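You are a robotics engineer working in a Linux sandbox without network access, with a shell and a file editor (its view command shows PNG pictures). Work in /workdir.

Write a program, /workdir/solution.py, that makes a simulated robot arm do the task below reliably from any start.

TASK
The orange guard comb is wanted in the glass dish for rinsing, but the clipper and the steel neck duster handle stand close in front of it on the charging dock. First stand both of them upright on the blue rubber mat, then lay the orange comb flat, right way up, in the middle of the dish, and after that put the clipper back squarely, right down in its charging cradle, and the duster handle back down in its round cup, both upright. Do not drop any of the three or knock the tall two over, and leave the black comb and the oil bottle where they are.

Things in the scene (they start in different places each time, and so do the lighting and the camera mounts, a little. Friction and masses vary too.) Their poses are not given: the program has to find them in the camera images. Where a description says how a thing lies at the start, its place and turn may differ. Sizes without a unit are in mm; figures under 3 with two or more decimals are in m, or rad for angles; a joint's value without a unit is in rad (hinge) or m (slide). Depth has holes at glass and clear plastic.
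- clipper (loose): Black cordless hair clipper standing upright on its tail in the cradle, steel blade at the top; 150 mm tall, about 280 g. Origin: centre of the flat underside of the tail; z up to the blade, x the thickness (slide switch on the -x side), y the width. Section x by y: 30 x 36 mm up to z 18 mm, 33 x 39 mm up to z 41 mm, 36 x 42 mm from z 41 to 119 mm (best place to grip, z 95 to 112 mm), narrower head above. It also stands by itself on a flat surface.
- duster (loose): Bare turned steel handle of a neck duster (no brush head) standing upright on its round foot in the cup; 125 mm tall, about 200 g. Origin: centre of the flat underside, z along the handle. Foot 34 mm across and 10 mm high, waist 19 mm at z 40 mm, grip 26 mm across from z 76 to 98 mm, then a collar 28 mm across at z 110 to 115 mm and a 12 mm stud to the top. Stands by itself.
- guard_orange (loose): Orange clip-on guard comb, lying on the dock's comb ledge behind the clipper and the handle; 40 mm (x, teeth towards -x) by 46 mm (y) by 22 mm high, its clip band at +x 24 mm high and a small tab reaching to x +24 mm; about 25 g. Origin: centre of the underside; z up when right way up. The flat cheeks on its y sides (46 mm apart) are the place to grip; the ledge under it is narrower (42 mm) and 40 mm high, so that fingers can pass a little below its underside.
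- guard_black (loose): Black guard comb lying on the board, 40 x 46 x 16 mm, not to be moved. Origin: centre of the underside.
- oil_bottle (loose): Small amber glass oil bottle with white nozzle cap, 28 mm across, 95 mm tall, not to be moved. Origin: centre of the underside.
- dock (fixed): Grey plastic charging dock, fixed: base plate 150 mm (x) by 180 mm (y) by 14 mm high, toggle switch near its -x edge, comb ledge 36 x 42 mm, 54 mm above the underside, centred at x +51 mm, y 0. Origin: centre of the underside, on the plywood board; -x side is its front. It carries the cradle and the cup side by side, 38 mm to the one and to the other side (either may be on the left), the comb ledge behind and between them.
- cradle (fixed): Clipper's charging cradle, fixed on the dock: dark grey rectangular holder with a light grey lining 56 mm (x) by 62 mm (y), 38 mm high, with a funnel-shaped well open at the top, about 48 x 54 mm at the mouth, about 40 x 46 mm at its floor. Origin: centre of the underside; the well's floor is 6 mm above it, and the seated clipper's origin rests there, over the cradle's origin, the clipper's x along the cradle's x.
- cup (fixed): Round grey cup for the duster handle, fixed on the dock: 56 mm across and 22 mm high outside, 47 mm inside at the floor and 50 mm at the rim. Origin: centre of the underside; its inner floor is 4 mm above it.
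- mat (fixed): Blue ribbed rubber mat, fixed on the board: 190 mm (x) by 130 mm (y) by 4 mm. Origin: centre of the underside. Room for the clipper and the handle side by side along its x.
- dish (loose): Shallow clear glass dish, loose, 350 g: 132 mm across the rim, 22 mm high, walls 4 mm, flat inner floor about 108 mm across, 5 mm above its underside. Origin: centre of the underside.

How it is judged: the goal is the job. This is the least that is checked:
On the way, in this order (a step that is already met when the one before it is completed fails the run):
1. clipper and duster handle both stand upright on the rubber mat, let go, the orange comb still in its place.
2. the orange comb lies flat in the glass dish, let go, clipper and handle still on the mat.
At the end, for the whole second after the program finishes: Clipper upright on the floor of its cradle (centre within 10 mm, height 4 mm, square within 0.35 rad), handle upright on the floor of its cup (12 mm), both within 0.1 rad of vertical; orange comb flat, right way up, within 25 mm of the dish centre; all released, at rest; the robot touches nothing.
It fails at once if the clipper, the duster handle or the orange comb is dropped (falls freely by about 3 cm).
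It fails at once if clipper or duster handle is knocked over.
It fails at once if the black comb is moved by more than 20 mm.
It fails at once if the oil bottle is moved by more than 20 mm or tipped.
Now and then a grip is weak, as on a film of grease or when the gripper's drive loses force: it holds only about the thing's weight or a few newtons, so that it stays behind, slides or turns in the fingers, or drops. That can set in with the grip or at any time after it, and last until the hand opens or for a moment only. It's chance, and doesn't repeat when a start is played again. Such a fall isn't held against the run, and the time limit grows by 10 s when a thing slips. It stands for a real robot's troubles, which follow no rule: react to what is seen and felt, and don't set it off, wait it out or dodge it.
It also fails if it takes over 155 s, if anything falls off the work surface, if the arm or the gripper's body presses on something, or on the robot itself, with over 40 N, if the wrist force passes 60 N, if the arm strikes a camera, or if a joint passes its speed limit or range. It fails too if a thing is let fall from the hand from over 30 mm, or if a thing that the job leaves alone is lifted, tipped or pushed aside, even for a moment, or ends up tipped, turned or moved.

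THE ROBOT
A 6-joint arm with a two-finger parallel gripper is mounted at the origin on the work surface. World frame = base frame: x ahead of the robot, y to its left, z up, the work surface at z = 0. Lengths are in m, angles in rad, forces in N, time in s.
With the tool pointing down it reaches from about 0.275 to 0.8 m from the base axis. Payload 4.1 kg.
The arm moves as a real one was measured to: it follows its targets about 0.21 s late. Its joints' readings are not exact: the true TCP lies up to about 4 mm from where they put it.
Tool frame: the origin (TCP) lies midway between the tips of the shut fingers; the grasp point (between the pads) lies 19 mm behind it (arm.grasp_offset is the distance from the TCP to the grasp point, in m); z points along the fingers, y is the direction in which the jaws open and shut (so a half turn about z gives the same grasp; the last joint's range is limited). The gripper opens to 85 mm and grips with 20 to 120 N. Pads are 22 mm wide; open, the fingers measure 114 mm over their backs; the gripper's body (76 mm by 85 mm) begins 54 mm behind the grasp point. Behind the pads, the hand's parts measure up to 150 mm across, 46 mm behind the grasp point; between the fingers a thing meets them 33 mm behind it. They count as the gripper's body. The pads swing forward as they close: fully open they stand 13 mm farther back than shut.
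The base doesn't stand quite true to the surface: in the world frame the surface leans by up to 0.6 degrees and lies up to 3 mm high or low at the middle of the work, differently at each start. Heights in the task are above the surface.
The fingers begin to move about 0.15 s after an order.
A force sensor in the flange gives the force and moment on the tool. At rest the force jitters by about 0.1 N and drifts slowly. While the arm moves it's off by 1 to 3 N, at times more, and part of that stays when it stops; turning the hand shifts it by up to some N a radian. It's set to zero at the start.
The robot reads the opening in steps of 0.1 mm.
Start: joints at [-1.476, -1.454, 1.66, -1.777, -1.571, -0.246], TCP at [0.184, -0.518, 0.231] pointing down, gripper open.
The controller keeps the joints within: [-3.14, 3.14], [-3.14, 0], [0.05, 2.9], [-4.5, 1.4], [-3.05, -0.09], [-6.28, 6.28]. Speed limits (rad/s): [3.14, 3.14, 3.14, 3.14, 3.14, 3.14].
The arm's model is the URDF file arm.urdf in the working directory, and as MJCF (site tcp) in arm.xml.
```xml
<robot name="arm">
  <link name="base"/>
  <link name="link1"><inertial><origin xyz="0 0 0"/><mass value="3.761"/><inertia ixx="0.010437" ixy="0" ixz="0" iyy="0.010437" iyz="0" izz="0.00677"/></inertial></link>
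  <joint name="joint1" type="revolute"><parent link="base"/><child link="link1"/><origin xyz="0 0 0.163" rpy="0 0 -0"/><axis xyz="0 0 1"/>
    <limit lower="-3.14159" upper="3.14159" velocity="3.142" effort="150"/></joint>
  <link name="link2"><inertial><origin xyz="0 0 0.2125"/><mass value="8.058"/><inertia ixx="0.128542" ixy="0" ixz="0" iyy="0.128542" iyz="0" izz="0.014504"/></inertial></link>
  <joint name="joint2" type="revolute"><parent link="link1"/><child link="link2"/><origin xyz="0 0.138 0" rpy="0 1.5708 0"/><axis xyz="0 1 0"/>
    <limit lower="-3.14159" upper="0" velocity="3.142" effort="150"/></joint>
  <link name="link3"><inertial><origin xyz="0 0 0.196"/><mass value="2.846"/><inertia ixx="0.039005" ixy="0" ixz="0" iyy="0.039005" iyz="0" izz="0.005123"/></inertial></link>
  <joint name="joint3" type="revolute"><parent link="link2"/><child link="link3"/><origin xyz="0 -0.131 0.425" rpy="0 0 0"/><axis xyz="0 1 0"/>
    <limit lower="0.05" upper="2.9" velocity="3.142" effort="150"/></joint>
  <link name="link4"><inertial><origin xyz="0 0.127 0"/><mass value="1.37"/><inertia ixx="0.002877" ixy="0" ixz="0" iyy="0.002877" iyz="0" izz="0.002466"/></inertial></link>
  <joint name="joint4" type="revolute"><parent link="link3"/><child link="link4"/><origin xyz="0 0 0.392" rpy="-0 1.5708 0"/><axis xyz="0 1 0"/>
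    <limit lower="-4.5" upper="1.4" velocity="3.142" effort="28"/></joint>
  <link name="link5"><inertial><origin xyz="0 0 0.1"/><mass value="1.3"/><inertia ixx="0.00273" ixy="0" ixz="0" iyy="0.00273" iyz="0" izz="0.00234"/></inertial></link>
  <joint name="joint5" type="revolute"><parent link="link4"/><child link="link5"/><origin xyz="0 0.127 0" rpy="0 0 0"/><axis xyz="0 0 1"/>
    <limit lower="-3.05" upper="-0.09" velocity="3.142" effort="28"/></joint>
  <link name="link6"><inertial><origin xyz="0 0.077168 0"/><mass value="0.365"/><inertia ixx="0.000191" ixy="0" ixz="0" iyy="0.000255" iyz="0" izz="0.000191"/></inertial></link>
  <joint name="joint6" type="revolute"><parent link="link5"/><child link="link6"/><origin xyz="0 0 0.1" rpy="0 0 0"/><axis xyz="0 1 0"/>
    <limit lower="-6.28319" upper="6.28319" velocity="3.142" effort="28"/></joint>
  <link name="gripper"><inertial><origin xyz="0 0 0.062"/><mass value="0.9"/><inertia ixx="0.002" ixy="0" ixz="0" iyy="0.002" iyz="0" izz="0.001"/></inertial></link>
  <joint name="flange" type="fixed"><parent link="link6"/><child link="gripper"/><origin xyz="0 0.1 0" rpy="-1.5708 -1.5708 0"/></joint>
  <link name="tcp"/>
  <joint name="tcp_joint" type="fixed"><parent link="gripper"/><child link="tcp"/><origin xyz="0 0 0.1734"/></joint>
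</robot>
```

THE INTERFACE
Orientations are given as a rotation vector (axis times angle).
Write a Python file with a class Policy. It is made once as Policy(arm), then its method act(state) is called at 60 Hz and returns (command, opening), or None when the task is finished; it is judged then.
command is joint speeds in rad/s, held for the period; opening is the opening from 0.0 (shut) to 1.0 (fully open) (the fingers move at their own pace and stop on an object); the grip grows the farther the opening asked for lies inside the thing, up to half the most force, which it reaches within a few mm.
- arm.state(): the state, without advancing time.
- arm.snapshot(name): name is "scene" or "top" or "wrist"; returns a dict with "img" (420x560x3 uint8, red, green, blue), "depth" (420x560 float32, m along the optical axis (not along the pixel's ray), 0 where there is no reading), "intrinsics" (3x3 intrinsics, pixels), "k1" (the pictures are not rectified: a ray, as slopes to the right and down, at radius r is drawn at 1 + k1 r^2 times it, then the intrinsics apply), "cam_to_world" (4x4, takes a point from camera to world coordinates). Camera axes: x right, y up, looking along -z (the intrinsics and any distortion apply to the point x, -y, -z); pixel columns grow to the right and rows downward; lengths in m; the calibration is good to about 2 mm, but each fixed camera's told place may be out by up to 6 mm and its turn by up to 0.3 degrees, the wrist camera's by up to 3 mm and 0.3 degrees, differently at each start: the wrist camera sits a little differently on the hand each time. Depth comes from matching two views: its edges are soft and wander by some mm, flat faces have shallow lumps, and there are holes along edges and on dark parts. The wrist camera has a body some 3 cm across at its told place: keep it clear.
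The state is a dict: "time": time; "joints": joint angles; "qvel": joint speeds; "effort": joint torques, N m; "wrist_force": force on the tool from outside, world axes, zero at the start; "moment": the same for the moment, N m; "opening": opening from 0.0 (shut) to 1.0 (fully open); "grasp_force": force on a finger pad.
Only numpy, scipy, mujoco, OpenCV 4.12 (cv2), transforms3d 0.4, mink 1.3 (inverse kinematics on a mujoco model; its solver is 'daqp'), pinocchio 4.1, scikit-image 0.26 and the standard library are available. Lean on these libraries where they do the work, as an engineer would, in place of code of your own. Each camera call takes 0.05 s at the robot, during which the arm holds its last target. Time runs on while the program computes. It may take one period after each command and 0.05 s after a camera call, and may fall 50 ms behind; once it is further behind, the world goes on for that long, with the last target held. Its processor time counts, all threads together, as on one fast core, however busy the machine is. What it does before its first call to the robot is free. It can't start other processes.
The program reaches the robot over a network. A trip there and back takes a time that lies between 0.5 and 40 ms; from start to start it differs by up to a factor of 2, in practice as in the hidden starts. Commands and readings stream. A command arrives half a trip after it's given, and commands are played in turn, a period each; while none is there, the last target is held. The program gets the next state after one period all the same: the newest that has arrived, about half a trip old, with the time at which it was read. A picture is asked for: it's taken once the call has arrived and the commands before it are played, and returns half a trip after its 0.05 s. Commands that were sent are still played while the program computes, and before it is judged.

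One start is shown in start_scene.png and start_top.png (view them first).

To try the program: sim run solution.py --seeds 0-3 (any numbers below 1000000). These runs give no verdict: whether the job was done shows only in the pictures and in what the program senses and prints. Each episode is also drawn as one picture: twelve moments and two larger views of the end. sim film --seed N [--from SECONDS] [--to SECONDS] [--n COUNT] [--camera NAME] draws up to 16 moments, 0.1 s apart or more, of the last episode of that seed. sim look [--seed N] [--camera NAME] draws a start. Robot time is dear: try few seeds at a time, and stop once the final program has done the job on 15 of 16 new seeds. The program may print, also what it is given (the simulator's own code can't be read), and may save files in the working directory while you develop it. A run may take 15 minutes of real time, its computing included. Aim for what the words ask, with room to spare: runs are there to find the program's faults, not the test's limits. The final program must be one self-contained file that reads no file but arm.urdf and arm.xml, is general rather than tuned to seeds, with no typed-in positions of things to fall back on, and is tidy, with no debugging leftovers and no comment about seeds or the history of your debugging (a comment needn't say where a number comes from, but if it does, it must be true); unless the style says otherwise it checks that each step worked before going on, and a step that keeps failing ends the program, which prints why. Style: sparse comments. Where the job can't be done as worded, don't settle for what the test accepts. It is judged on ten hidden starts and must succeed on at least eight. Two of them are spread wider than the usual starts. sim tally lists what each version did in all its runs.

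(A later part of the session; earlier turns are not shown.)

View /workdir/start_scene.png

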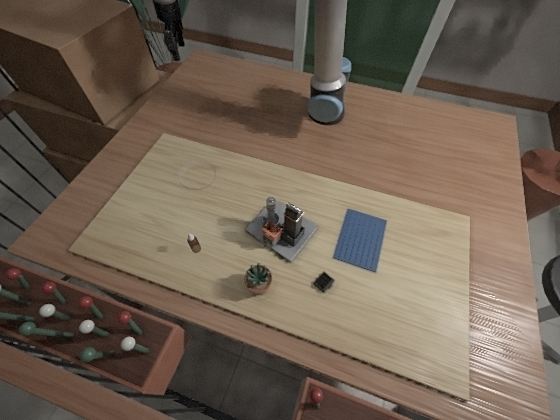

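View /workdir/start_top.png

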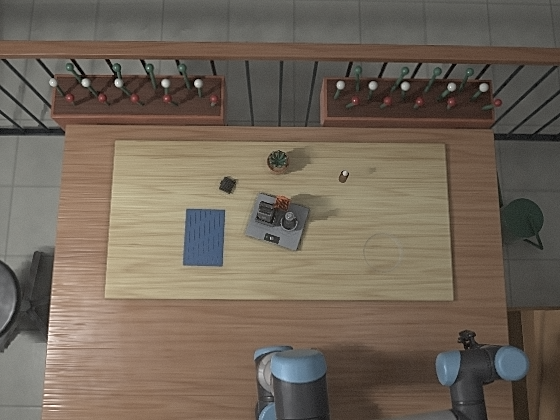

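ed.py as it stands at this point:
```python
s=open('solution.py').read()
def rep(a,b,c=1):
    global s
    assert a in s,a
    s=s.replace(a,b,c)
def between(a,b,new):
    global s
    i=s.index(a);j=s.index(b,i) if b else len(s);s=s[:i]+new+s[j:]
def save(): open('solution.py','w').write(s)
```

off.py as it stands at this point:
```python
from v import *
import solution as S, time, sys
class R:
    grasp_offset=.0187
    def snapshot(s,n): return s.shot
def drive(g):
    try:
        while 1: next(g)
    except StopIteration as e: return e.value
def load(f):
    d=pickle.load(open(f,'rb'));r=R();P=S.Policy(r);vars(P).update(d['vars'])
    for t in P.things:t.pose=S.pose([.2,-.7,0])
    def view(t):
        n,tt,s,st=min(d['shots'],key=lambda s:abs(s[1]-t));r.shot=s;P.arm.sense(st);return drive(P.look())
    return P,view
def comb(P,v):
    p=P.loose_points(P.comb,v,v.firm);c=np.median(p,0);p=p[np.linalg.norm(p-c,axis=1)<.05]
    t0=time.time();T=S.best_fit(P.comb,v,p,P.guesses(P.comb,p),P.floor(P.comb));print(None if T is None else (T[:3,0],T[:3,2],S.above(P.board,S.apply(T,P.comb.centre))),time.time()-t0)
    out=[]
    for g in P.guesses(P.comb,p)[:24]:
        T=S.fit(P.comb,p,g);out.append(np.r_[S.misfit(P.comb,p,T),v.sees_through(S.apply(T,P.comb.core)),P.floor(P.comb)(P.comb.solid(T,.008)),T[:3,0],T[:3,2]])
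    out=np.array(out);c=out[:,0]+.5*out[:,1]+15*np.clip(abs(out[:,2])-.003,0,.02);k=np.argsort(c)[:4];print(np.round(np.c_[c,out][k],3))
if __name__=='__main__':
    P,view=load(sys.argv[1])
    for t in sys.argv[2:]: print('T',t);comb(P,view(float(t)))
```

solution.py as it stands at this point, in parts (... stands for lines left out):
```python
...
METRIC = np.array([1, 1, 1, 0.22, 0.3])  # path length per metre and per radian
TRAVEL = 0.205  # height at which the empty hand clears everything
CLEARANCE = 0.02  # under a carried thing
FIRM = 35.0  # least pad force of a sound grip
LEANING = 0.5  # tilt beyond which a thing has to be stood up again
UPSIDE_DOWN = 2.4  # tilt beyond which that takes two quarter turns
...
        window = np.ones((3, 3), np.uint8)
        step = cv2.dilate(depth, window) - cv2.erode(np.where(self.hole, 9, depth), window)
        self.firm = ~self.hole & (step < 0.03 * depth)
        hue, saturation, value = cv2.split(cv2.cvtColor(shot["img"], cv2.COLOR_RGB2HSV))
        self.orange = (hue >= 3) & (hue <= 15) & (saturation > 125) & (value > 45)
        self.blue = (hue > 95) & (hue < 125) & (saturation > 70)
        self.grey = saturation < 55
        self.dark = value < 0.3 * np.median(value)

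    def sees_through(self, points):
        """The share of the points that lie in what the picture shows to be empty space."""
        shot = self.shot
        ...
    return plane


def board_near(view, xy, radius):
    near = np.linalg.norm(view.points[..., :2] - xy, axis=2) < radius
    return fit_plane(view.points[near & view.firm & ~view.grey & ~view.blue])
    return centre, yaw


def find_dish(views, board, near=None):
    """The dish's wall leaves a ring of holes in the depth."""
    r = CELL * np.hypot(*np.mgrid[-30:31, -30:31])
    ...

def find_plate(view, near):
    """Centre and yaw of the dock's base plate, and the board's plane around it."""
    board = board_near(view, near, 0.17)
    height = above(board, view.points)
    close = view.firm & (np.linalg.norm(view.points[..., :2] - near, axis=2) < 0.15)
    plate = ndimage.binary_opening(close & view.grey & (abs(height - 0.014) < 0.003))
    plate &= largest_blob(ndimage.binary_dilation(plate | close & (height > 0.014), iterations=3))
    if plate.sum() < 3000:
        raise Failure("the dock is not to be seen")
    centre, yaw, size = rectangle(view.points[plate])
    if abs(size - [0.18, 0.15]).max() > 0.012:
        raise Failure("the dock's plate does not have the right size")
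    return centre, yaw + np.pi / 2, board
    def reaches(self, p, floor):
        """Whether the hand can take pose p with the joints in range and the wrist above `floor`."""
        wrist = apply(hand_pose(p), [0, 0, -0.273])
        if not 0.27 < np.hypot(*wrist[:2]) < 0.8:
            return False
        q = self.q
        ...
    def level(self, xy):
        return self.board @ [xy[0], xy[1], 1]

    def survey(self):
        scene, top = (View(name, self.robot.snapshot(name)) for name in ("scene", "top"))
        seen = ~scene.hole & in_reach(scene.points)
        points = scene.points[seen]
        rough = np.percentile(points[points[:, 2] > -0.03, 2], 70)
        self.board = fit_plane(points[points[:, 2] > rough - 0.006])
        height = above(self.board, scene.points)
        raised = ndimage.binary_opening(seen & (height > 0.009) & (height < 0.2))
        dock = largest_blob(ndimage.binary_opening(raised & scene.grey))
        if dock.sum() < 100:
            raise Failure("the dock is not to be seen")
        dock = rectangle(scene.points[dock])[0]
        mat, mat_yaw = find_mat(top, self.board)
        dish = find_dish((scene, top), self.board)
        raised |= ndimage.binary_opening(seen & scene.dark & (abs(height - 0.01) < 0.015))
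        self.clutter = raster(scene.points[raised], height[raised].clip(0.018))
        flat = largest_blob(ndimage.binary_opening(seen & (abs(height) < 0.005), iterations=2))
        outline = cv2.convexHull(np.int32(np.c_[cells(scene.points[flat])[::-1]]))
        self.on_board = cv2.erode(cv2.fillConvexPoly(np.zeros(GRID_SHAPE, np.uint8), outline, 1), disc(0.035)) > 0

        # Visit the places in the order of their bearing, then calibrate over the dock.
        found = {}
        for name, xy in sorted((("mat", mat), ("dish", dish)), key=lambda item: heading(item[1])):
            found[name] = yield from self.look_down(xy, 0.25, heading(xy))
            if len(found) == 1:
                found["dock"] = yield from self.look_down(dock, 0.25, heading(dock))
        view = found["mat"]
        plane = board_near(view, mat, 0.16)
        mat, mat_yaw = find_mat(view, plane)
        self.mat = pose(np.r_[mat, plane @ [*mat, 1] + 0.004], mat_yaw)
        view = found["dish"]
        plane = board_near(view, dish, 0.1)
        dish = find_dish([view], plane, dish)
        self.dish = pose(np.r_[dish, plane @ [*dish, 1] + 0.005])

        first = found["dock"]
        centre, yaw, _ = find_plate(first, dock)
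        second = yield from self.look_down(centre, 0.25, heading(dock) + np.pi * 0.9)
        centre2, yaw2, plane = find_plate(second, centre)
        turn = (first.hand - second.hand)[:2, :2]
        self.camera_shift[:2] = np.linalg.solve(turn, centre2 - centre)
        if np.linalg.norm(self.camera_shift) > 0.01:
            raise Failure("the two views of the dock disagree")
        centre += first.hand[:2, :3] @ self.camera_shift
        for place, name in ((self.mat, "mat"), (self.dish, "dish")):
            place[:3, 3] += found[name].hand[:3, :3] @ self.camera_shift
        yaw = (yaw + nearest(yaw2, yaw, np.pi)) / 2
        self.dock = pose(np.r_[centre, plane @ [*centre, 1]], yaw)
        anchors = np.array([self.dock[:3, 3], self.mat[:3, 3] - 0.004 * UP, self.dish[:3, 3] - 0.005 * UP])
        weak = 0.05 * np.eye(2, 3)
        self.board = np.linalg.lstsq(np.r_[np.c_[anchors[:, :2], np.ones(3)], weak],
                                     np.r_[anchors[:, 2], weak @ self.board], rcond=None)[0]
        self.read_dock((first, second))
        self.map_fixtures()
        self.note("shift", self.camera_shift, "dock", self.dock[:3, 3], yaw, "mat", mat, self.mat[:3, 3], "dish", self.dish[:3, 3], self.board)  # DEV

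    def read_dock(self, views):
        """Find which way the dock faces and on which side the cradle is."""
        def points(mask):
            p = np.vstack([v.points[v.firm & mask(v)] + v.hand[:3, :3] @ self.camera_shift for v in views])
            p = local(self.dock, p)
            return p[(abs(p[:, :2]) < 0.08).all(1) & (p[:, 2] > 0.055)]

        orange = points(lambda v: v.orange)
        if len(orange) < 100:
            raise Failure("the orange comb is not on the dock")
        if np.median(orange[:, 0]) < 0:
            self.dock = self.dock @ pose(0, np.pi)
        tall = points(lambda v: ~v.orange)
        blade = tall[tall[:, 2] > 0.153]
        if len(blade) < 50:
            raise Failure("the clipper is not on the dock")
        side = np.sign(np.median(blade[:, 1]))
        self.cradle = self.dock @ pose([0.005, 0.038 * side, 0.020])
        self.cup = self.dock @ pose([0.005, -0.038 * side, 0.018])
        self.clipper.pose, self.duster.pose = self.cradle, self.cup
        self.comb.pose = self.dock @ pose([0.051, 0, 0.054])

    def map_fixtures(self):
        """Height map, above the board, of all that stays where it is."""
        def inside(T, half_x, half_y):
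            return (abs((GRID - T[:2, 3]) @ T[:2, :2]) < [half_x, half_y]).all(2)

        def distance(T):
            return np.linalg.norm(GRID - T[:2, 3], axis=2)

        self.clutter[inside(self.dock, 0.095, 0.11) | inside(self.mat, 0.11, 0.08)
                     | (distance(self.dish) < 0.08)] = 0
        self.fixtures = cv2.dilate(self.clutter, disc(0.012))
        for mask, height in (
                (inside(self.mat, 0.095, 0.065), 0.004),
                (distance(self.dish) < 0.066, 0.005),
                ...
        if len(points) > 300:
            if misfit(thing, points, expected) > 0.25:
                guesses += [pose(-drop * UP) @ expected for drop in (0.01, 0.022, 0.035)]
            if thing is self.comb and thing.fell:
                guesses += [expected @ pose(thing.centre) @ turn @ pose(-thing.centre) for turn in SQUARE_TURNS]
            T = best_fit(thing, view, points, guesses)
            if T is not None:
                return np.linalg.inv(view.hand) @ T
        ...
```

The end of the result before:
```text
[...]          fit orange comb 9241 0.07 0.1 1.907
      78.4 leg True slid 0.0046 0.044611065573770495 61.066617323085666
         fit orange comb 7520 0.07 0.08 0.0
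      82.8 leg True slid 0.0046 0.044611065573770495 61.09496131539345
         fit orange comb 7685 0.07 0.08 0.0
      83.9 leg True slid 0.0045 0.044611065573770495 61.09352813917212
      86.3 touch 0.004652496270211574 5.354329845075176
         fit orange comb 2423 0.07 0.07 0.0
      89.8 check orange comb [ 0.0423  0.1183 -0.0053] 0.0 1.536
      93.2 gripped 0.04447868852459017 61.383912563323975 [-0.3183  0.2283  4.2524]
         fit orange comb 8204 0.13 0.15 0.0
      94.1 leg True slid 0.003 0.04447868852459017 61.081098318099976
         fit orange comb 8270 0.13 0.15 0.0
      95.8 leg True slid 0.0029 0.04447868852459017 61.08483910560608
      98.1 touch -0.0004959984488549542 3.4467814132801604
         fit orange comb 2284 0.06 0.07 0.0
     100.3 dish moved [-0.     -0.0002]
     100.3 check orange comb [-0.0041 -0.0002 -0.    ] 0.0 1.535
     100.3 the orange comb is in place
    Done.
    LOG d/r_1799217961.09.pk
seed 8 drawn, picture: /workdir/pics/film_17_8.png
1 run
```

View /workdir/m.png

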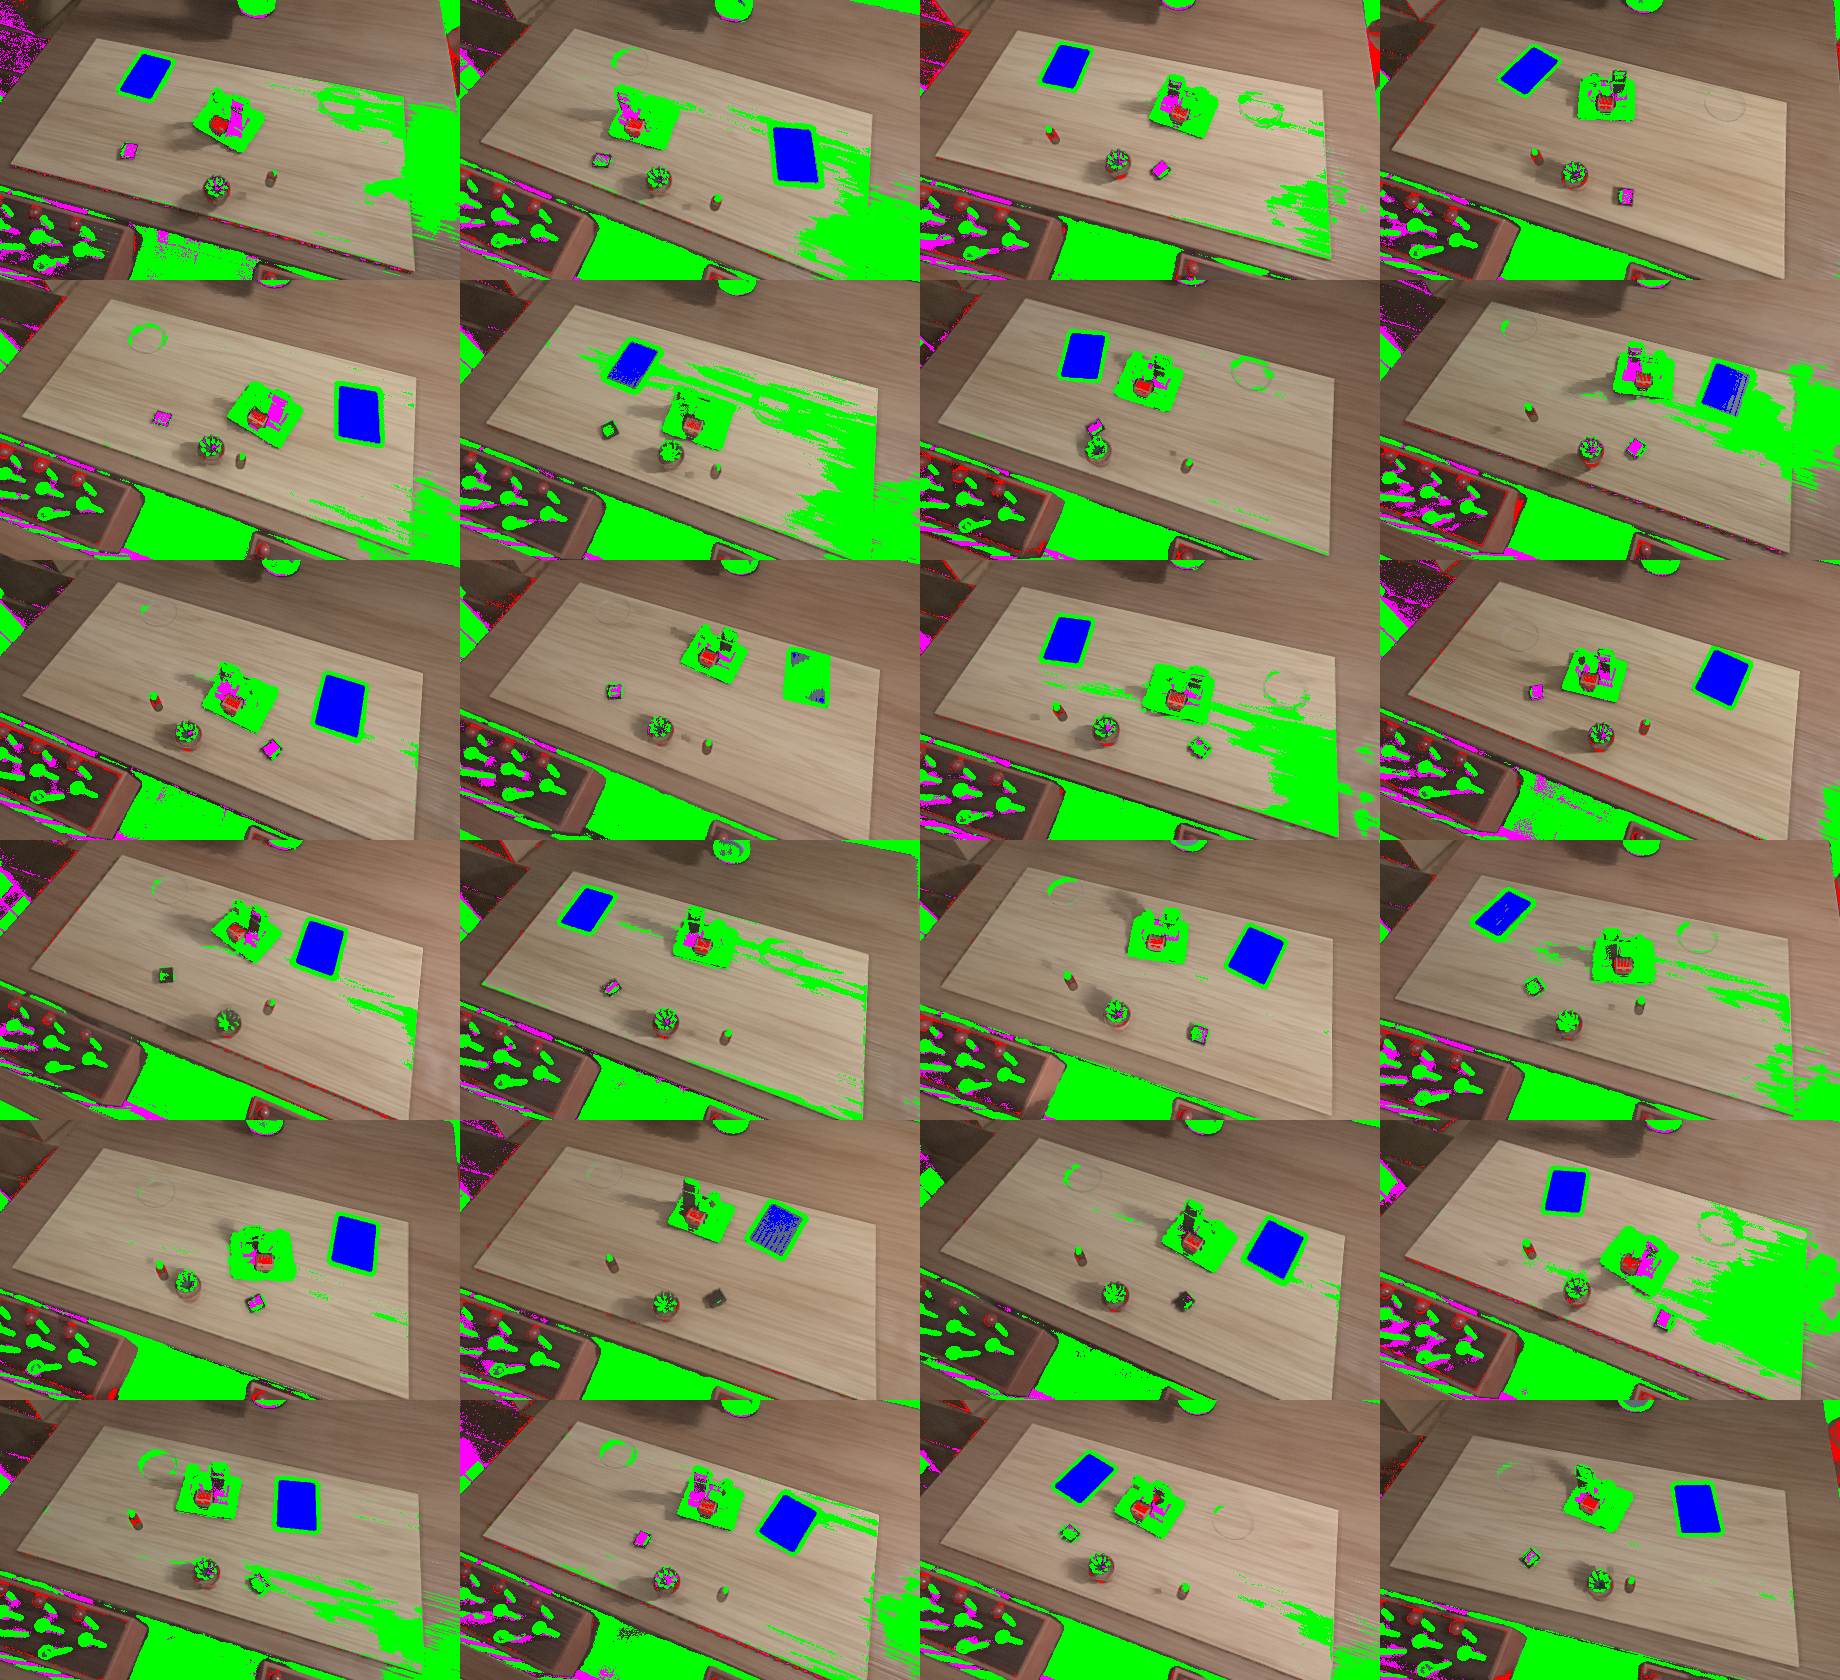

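```bash
cd /workdir; python - <<'E'
import ed
from ed import rep,between,save
between('        hue, saturation, value =','    def sees_through','''        red, green, blue = cv2.split(np.float32(shot["img"]) + 1)
        redness, self.blueness = (red - green) / (red + green), (blue - red) / (blue + red)
        self.orange = redness > min(np.median(redness[::4, ::4]) + 0.09, 0.22)
        self.dark = green < 0.4 * np.median(green[::4, ::4])

''')
between('def board_near','def find_dish','''def within(view, xy, inner, outer):
    distance = np.linalg.norm(view.points[..., :2] - xy, axis=2)
    return view.firm & (distance >= inner) & (distance < outer)


def find_mat(view, board, dock):
    """Centre and yaw of the mat, and its pixels."""
    mask = (view.blueness > 0) & (abs(above(board, view.points)) < 0.025) & in_reach(view.points)
    mask &= within(view, dock, 0.11, 2)
    mask = ndimage.binary_opening(ndimage.binary_closing(mask, iterations=2), iterations=2)
    mask = largest_blob(mask)
    if mask.sum() < 300:
        raise Failure("the mat is not to be seen")
    centre, yaw, size = rectangle(view.on_plane(mask, board, 0.004))
    print("     mat", size)  # DEV
    if abs(size - [0.19, 0.13]).max() > 0.035:
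        raise Failure("the mat does not have the right size")
    return centre, yaw, mask & view.firm


''')
rep('''    board = board_near(view, near, 0.17)
''','''    board = fit_plane(view.points[within(view, near, 0.11, 0.18)])
''')
rep('''    close = view.firm & (np.linalg.norm(view.points[..., :2] - near, axis=2) < 0.15)
    plate = ndimage.binary_opening(close & view.grey & (abs(height - 0.014) < 0.003))
    plate &= largest_blob(ndimage.binary_dilation(plate | close & (height > 0.014), iterations=3))
''','''    close = within(view, near, 0, 0.15) & (view.blueness > np.median(view.blueness) / 2 - 0.03)
    plate = ndimage.binary_closing(close & (abs(height - 0.014) < 0.003))
    plate = ndimage.binary_opening(plate, iterations=3)
    labels = ndimage.label(plate)[0]
    plate &= np.bincount(labels.ravel())[labels] > 0.2 * plate.sum()
''')
rep('''    if abs(size - [0.18, 0.15])''','''    print("     plate", size)  # DEV
    if abs(size - [0.18, 0.15])''')
between('    def survey(self)','    def map_fixtures','''    def survey(self):
        """Find everything roughly with the fixed cameras, then exactly with the wrist camera."""
        dock, mat, dish = self.overview()
        views = {}
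        for name, xy in sorted((("mat", mat), ("dish", dish)), key=lambda item: heading(item[1])):
            views[name] = yield from self.look_down(xy, 0.25, heading(xy))
            if len(views) == 1:
                views["dock"] = yield from self.look_down(dock, 0.25, heading(dock))

        # Two opposite views of the dock give the wrist camera's true place on the hand.
        first = views["dock"]
        centre, yaw, _ = find_plate(first, dock)
        second = yield from self.look_down(centre, 0.25, heading(dock) + 0.9 * np.pi)
        centre2, yaw2, plane = find_plate(second, centre)
        self.camera_shift[:2] = np.linalg.solve((first.hand - second.hand)[:2, :2], centre2 - centre)
        if np.linalg.norm(self.camera_shift) > 0.01:
            raise Failure("the two views of the dock disagree")
        for view in (second, *views.values()):
            view.move(view.hand[:3, :3] @ self.camera_shift)
        dock = centre + first.hand[:2, :3] @ self.camera_shift
        self.dock = pose(np.r_[dock, plane @ [*dock, 1]], (yaw + nearest(yaw2, yaw, np.pi)) / 2)

        view = views["mat"]
        plane = fit_plane(view.points[find_mat(view, self.board, dock)[2]])
        mat, yaw, _ = find_mat(view, plane - 0.004 * UP, dock)
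        self.mat = pose(np.r_[mat, plane @ [*mat, 1]], yaw)

        view = views["dish"]
        plane = fit_plane(view.points[within(view, dish, 0, 0.1)])
        dish = find_dish([view], plane, dish)
        self.dish = pose(np.r_[dish, plane @ [*dish, 1] + 0.005])

        anchors = np.array([self.dock[:3, 3], self.mat[:3, 3] - 0.004 * UP, self.dish[:3, 3] - 0.005 * UP])
        slopes = 0.1 * np.eye(2, 3)
        self.board = np.linalg.lstsq(np.r_[np.c_[anchors[:, :2], np.ones(3)], slopes],
                                     np.r_[anchors[:, 2], slopes @ self.board], rcond=None)[0]
        self.read_dock(np.vstack([view.points[view.firm] for view in (first, second)]))
        self.map_fixtures()
        self.note("shift", self.camera_shift, "dock", self.dock[:3, 3], heading(self.dock[:, 0]), "mat", self.mat[:3, 3], "dish", self.dish[:3, 3], self.board)  # DEV

    def overview(self):
        """Map the board and its clutter; return the rough places of dock, mat and dish."""
        scene, top = (View(name, self.robot.snapshot(name)) for name in ("scene", "top"))
        seen = scene.firm & in_reach(scene.points)
        points = scene.points[seen & (scene.points[..., 2] > -0.03)]
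        self.board = fit_plane(points[points[:, 2] > np.percentile(points[:, 2], 70) - 0.006])
        height = above(self.board, scene.points)

        flat = largest_blob(ndimage.binary_opening(seen & (abs(height) < 0.005), iterations=2))
        outline = cv2.convexHull(np.int32(np.c_[cells(scene.points[flat])[::-1]]))
        board = cv2.fillConvexPoly(np.zeros(GRID_SHAPE, np.uint8), outline, 1)
        self.on_board = cv2.erode(board, disc(0.035)) > 0

        seen = ~scene.hole & in_reach(scene.points) & (height > -0.005) & (height < 0.2)
        raised = seen & ((height > 0.008) | scene.dark)
        solid = ndimage.binary_opening(raised, np.ones((2, 2)))
        self.clutter = raster(scene.points[solid], height[solid].clip(0.018))

        bulk = ndimage.binary_opening(ndimage.binary_closing(raised & (scene.blueness > -0.12)), iterations=3)
        dock = largest_blob(bulk) & seen
        if dock.sum() < 100:
            raise Failure("the dock is not to be seen")
        dock = rectangle(scene.points[dock & (height < 0.022)])[0]
        self.note("coarse", dock)  # DEV
        return dock, find_mat(top, self.board, dock)[0], find_dish((scene, top), self.board)

    def read_dock(self, points):
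        """Find which way the dock faces and on which side the cradle is."""
        x, y, z = local(self.dock, points).T
        comb = (abs(abs(x) - 0.051) < 0.018) & (abs(y) < 0.02) & (abs(z - 0.07) < 0.012)
        blade = (abs(x) < 0.03) & (abs(y) < 0.07) & (abs(z - 0.165) < 0.012)
        if comb.sum() < 200 or blade.sum() < 100:
            raise Failure("the comb and the clipper are not both on the dock")
        facing = np.sign(np.median(x[comb]))
        side = facing * np.sign(np.median(y[blade]))
        self.dock = self.dock @ pose(0, np.arccos(facing))
        self.cradle = self.dock @ pose([0.005, 0.038 * side, 0.020])
        self.cup = self.dock @ pose([0.005, -0.038 * side, 0.018])
        self.clipper.pose, self.duster.pose = self.cradle, self.cup
        self.comb.pose = self.dock @ pose([0.051, 0, 0.054])

''')
rep('''    def sees_through''','''    def move(self, shift):
        self.origin, self.points = self.origin + shift, self.points + shift

    def sees_through''')
between('        self.clutter[inside','        for mask, height in (','''        dock = inside(self.dock, 0.092, 0.107)
        labels = ndimage.label(cv2.dilate(self.clutter, disc(CELL)))[0]
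        fringe = np.isin(labels, labels[dock]) & ((GRID - self.dock[:2, 3]) @ self.dock[:2, 0] < 0.03)
        self.clutter[dock | fringe | inside(self.mat, 0.11, 0.08) | (distance(self.dish) < 0.08)] = 0
        self.fixtures = cv2.dilate(self.clutter, disc(0.021))
        self.fixtures[inside(self.dock, 0.082, 0.097)] = 0
''')
rep('''            if thing is self.comb and thing.fell:
                guesses += [expected @ pose(thing.centre) @ turn @ pose(-thing.centre) for turn in SQUARE_TURNS]
''','')
rep('FIRM = 35.0','FIRM = 48.0')
rep('< np.hypot(*wrist[:2]) < 0.8:','< np.hypot(*wrist[:2]) < 0.84:')
save()
E
cat > rp.py <<'E'
from off import *
import traceback
ims=[]
for f in sorted(glob.glob('d/r_*'))[int(sys.argv[1]):]:
    d=pickle.load(open(f,'rb'));sh=list(d['shots'])
    class RR(R):
        def snapshot(s,n): return sh.pop(0)[2]
    P=S.Policy(RR());P.arm.sense(sh[0][3])
    def tr(g): P.arm.sense(sh[0][3]);return iter(())
    P.travel=tr
    try: drive(P.survey())
    except Exception: traceback.print_exc();continue
    V=d['vars'];print('  diff',*[np.round((getattr(P,k)-V[k])[:3,3]*1000,1) for k in('dock','mat','dish','cradle')])
    im=cv2.applyColorMap(np.uint8((P.fixtures/.12).clip(0,1)*255),cv2.COLORMAP_TURBO);im[~P.on_board]//=2;ims.append(im[::-1,::-1])
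while len(ims)%4: ims.append(0*ims[0])
cv2.imwrite('m.png',np.vstack([np.hstack(ims[i:i+4]) for i in range(0,len(ims),4)]))
E
python rp.py 0
```

View /workdir/m.png

```text
   0.0 coarse [ 0.622  -0.1004]
     mat [0.1885 0.1291]
     plate [0.1809 0.1771]
   0.0 coarse [0.487  0.1181]
     mat [0.1894 0.1296]
     plate [0.1793 0.1765]
   0.0 coarse [0.4834 0.1002]
     mat [0.1906 0.1306]
     plate [0.1794 0.1793]
   0.0 coarse [0.5953 0.0993]
     mat [0.1887 0.1294]
     plate [0.1732 0.1315]
   0.0 coarse [ 0.613 -0.064]
     mat [0.1901 0.1299]
     plate [0.1795 0.1795]
   0.0 coarse [0.4834 0.1002]
     mat [0.1906 0.1306]
     plate [0.1794 0.1793]
   0.0 coarse [ 0.613 -0.064]
     mat [0.1901 0.1299]
     plate [0.1795 0.1795]
   0.0 coarse [0.5953 0.0993]
     mat [0.1887 0.1294]
     plate [0.1732 0.1315]
   0.0 coarse [0.5526 0.0528]
     mat [0.1902 0.1306]
     plate [0.179  0.1761]
   0.0 coarse [0.6314 0.0541]
     mat [0.1894 0.1299]
     plate [0.1843 0.178 ]
   0.0 coarse [0.4834 0.1002]
     mat [0.1906 0.1306]
     plate [0.1794 0.1793]
   0.0 coarse [0.5397 0.0239]
     mat [0.185  0.1291]
     plate [0.1799 0.1764]
   0.0 coarse [ 0.6015 -0.0614]
     mat [0.1903 0.1307]
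     plate [0.1771 0.1763]
Traceback (most recent call last):
  File "/workdir/rp.py", line 11, in <module>
    try: drive(P.survey())
         ~~~~~^^^^^^^^^^^^
  File "/workdir/off.py", line 8, in drive
    while 1: next(g)
             ~~~~^^^
  File "/workdir/solution.py", line 562, in survey
    centre, yaw, _ = find_plate(first, dock)
                     ~~~~~~~~~~^^^^^^^^^^^^^
  File "/workdir/solution.py", line 372, in find_plate
    raise Failure("the dock's plate does not have the right size")
solution.Failure: the dock's plate does not have the right size
Traceback (most recent call last):
  File "/workdir/rp.py", line 11, in <module>
    try: drive(P.survey())
         ~~~~~^^^^^^^^^^^^
  File "/workdir/off.py", line 8, in drive
    while 1: next(g)
             ~~~~^^^
  File "/workdir/solution.py", line 562, in survey
    centre, yaw, _ = find_plate(first, dock)
                     ~~~~~~~~~~^^^^^^^^^^^^^
  File "/workdir/solution.py", line 372, in find_plate
    raise Failure("the dock's plate does not have the right size")
solution.Failure: the dock's plate does not have the right size
Traceback (most recent call last):
  File "/workdir/rp.py", line 11, in <module>
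    try: drive(P.survey())
         ~~~~~^^^^^^^^^^^^
  File "/workdir/off.py", line 8, in drive
    while 1: next(g)
             ~~~~^^^
  File "/workdir/solution.py", line 562, in survey
    centre, yaw, _ = find_plate(first, dock)
                     ~~~~~~~~~~^^^^^^^^^^^^^
  File "/workdir/solution.py", line 372, in find_plate
    raise Failure("the dock's plate does not have the right size")
solution.Failure: the dock's plate does not have the right size
Traceback (most recent call last):
  File "/workdir/rp.py", line 11, in <module>
    try: drive(P.survey())
         ~~~~~^^^^^^^^^^^^
  File "/workdir/off.py", line 8, in drive
    while 1: next(g)
             ~~~~^^^
  File "/workdir/solution.py", line 562, in survey
    centre, yaw, _ = find_plate(first, dock)
                     ~~~~~~~~~~^^^^^^^^^^^^^
  File "/workdir/solution.py", line 372, in find_plate
    raise Failure("the dock's plate does not have the right size")
solution.Failure: the dock's plate does not have the right size
Traceback (most recent call last):
  File "/workdir/rp.py", line 11, in <module>
    try: drive(P.survey())
         ~~~~~^^^^^^^^^^^^
  File "/workdir/off.py", line 8, in drive
    while 1: next(g)
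             ~~~~^^^
  File "/workdir/solution.py", line 562, in survey
    centre, yaw, _ = find_plate(first, dock)
                     ~~~~~~~~~~^^^^^^^^^^^^^
  File "/workdir/solution.py", line 372, in find_plate
    raise Failure("the dock's plate does not have the right size")
solution.Failure: the dock's plate does not have the right size
Traceback (most recent call last):
  File "/workdir/rp.py", line 11, in <module>
    try: drive(P.survey())
         ~~~~~^^^^^^^^^^^^
  File "/workdir/off.py", line 8, in drive
    while 1: next(g)
             ~~~~^^^
  File "/workdir/solution.py", line 562, in survey
    centre, yaw, _ = find_plate(first, dock)
                     ~~~~~~~~~~^^^^^^^^^^^^^
  File "/workdir/solution.py", line 372, in find_plate
    raise Failure("the dock's plate does not have the right size")
solution.Failure: the dock's plate does not have the right size
Traceback (most recent call last):
  File "/workdir/rp.py", line 11, in <module>
    try: drive(P.survey())
         ~~~~~^^^^^^^^^^^^
  File "/workdir/off.py", line 8, in drive
    while 1: next(g)
             ~~~~^^^
  File "/workdir/solution.py", line 562, in survey
    centre, yaw, _ = find_plate(first, dock)
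                     ~~~~~~~~~~^^^^^^^^^^^^^
  File "/workdir/solution.py", line 372, in find_plate
    raise Failure("the dock's plate does not have the right size")
solution.Failure: the dock's plate does not have the right size
Traceback (most recent call last):
  File "/workdir/rp.py", line 11, in <module>
    try: drive(P.survey())
         ~~~~~^^^^^^^^^^^^
  File "/workdir/off.py", line 8, in drive
    while 1: next(g)
             ~~~~^^^
  File "/workdir/solution.py", line 562, in survey
    centre, yaw, _ = find_plate(first, dock)
                     ~~~~~~~~~~^^^^^^^^^^^^^
  File "/workdir/solution.py", line 372, in find_plate
    raise Failure("the dock's plate does not have the right size")
solution.Failure: the dock's plate does not have the right size
Traceback (most recent call last):
  File "/workdir/rp.py", line 11, in <module>
    try: drive(P.survey())
         ~~~~~^^^^^^^^^^^^
  File "/workdir/off.py", line 8, in drive
    while 1: next(g)
             ~~~~^^^
  File "/workdir/solution.py", line 562, in survey
    centre, yaw, _ = find_plate(first, dock)
                     ~~~~~~~~~~^^^^^^^^^^^^^
  File "/workdir/solution.py", line 372, in find_plate
    raise Failure("the dock's plate does not have the right size")
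solution.Failure: the dock's plate does not have the right size
Traceback (most recent call last):
  File "/workdir/rp.py", line 11, in <module>
    try: drive(P.survey())
         ~~~~~^^^^^^^^^^^^
  File "/workdir/off.py", line 8, in drive
    while 1: next(g)
             ~~~~^^^
  File "/workdir/solution.py", line 562, in survey
    centre, yaw, _ = find_plate(first, dock)
                     ~~~~~~~~~~^^^^^^^^^^^^^
  File "/workdir/solution.py", line 372, in find_plate
    raise Failure("the dock's plate does not have the right size")
solution.Failure: the dock's plate does not have the right size
Traceback (most recent call last):
  File "/workdir/rp.py", line 11, in <module>
    try: drive(P.survey())
         ~~~~~^^^^^^^^^^^^
  File "/workdir/off.py", line 8, in drive
    while 1: next(g)
             ~~~~^^^
  File "/workdir/solution.py", line 562, in survey
    centre, yaw, _ = find_plate(first, dock)
                     ~~~~~~~~~~^^^^^^^^^^^^^
  File "/workdir/solution.py", line 372, in find_plate
    raise Failure("the dock's plate does not have the right size")
solution.Failure: the dock's plate does not have the right size
Traceback (most recent call last):
  File "/workdir/rp.py", line 11, in <module>
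    try: drive(P.survey())
         ~~~~~^^^^^^^^^^^^
  File "/workdir/off.py", line 8, in drive
    while 1: next(g)
             ~~~~^^^
  File "/workdir/solution.py", line 562, in survey
    centre, yaw, _ = find_plate(first, dock)
                     ~~~~~~~~~~^^^^^^^^^^^^^
  File "/workdir/solution.py", line 372, in find_plate
    raise Failure("the dock's plate does not have the right size")
solution.Failure: the dock's plate does not have the right size
Traceback (most recent call last):
  File "/workdir/rp.py", line 11, in <module>
    try: drive(P.survey())
         ~~~~~^^^^^^^^^^^^
  File "/workdir/off.py", line 8, in drive
    while 1: next(g)
             ~~~~^^^
  File "/workdir/solution.py", line 562, in survey
    centre, yaw, _ = find_plate(first, dock)
                     ~~~~~~~~~~^^^^^^^^^^^^^
  File "/workdir/solution.py", line 372, in find_plate
    raise Failure("the dock's plate does not have the right size")
solution.Failure: the dock's plate does not have the right size
Traceback (most recent call last):
  File "/workdir/rp.py", line 16, in <module>
    cv2.imwrite('m.png',np.vstack([np.hstack(ims[i:i+4]) for i in range(0,len(ims),4)]))
                        ~~~~~~~~~^^^^^^^^^^^^^^^^^^^^^^^^^^^^^^^^^^^^^^^^^^^^^^^^^^^^^^
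ValueError: need at least one array to concatenate
```

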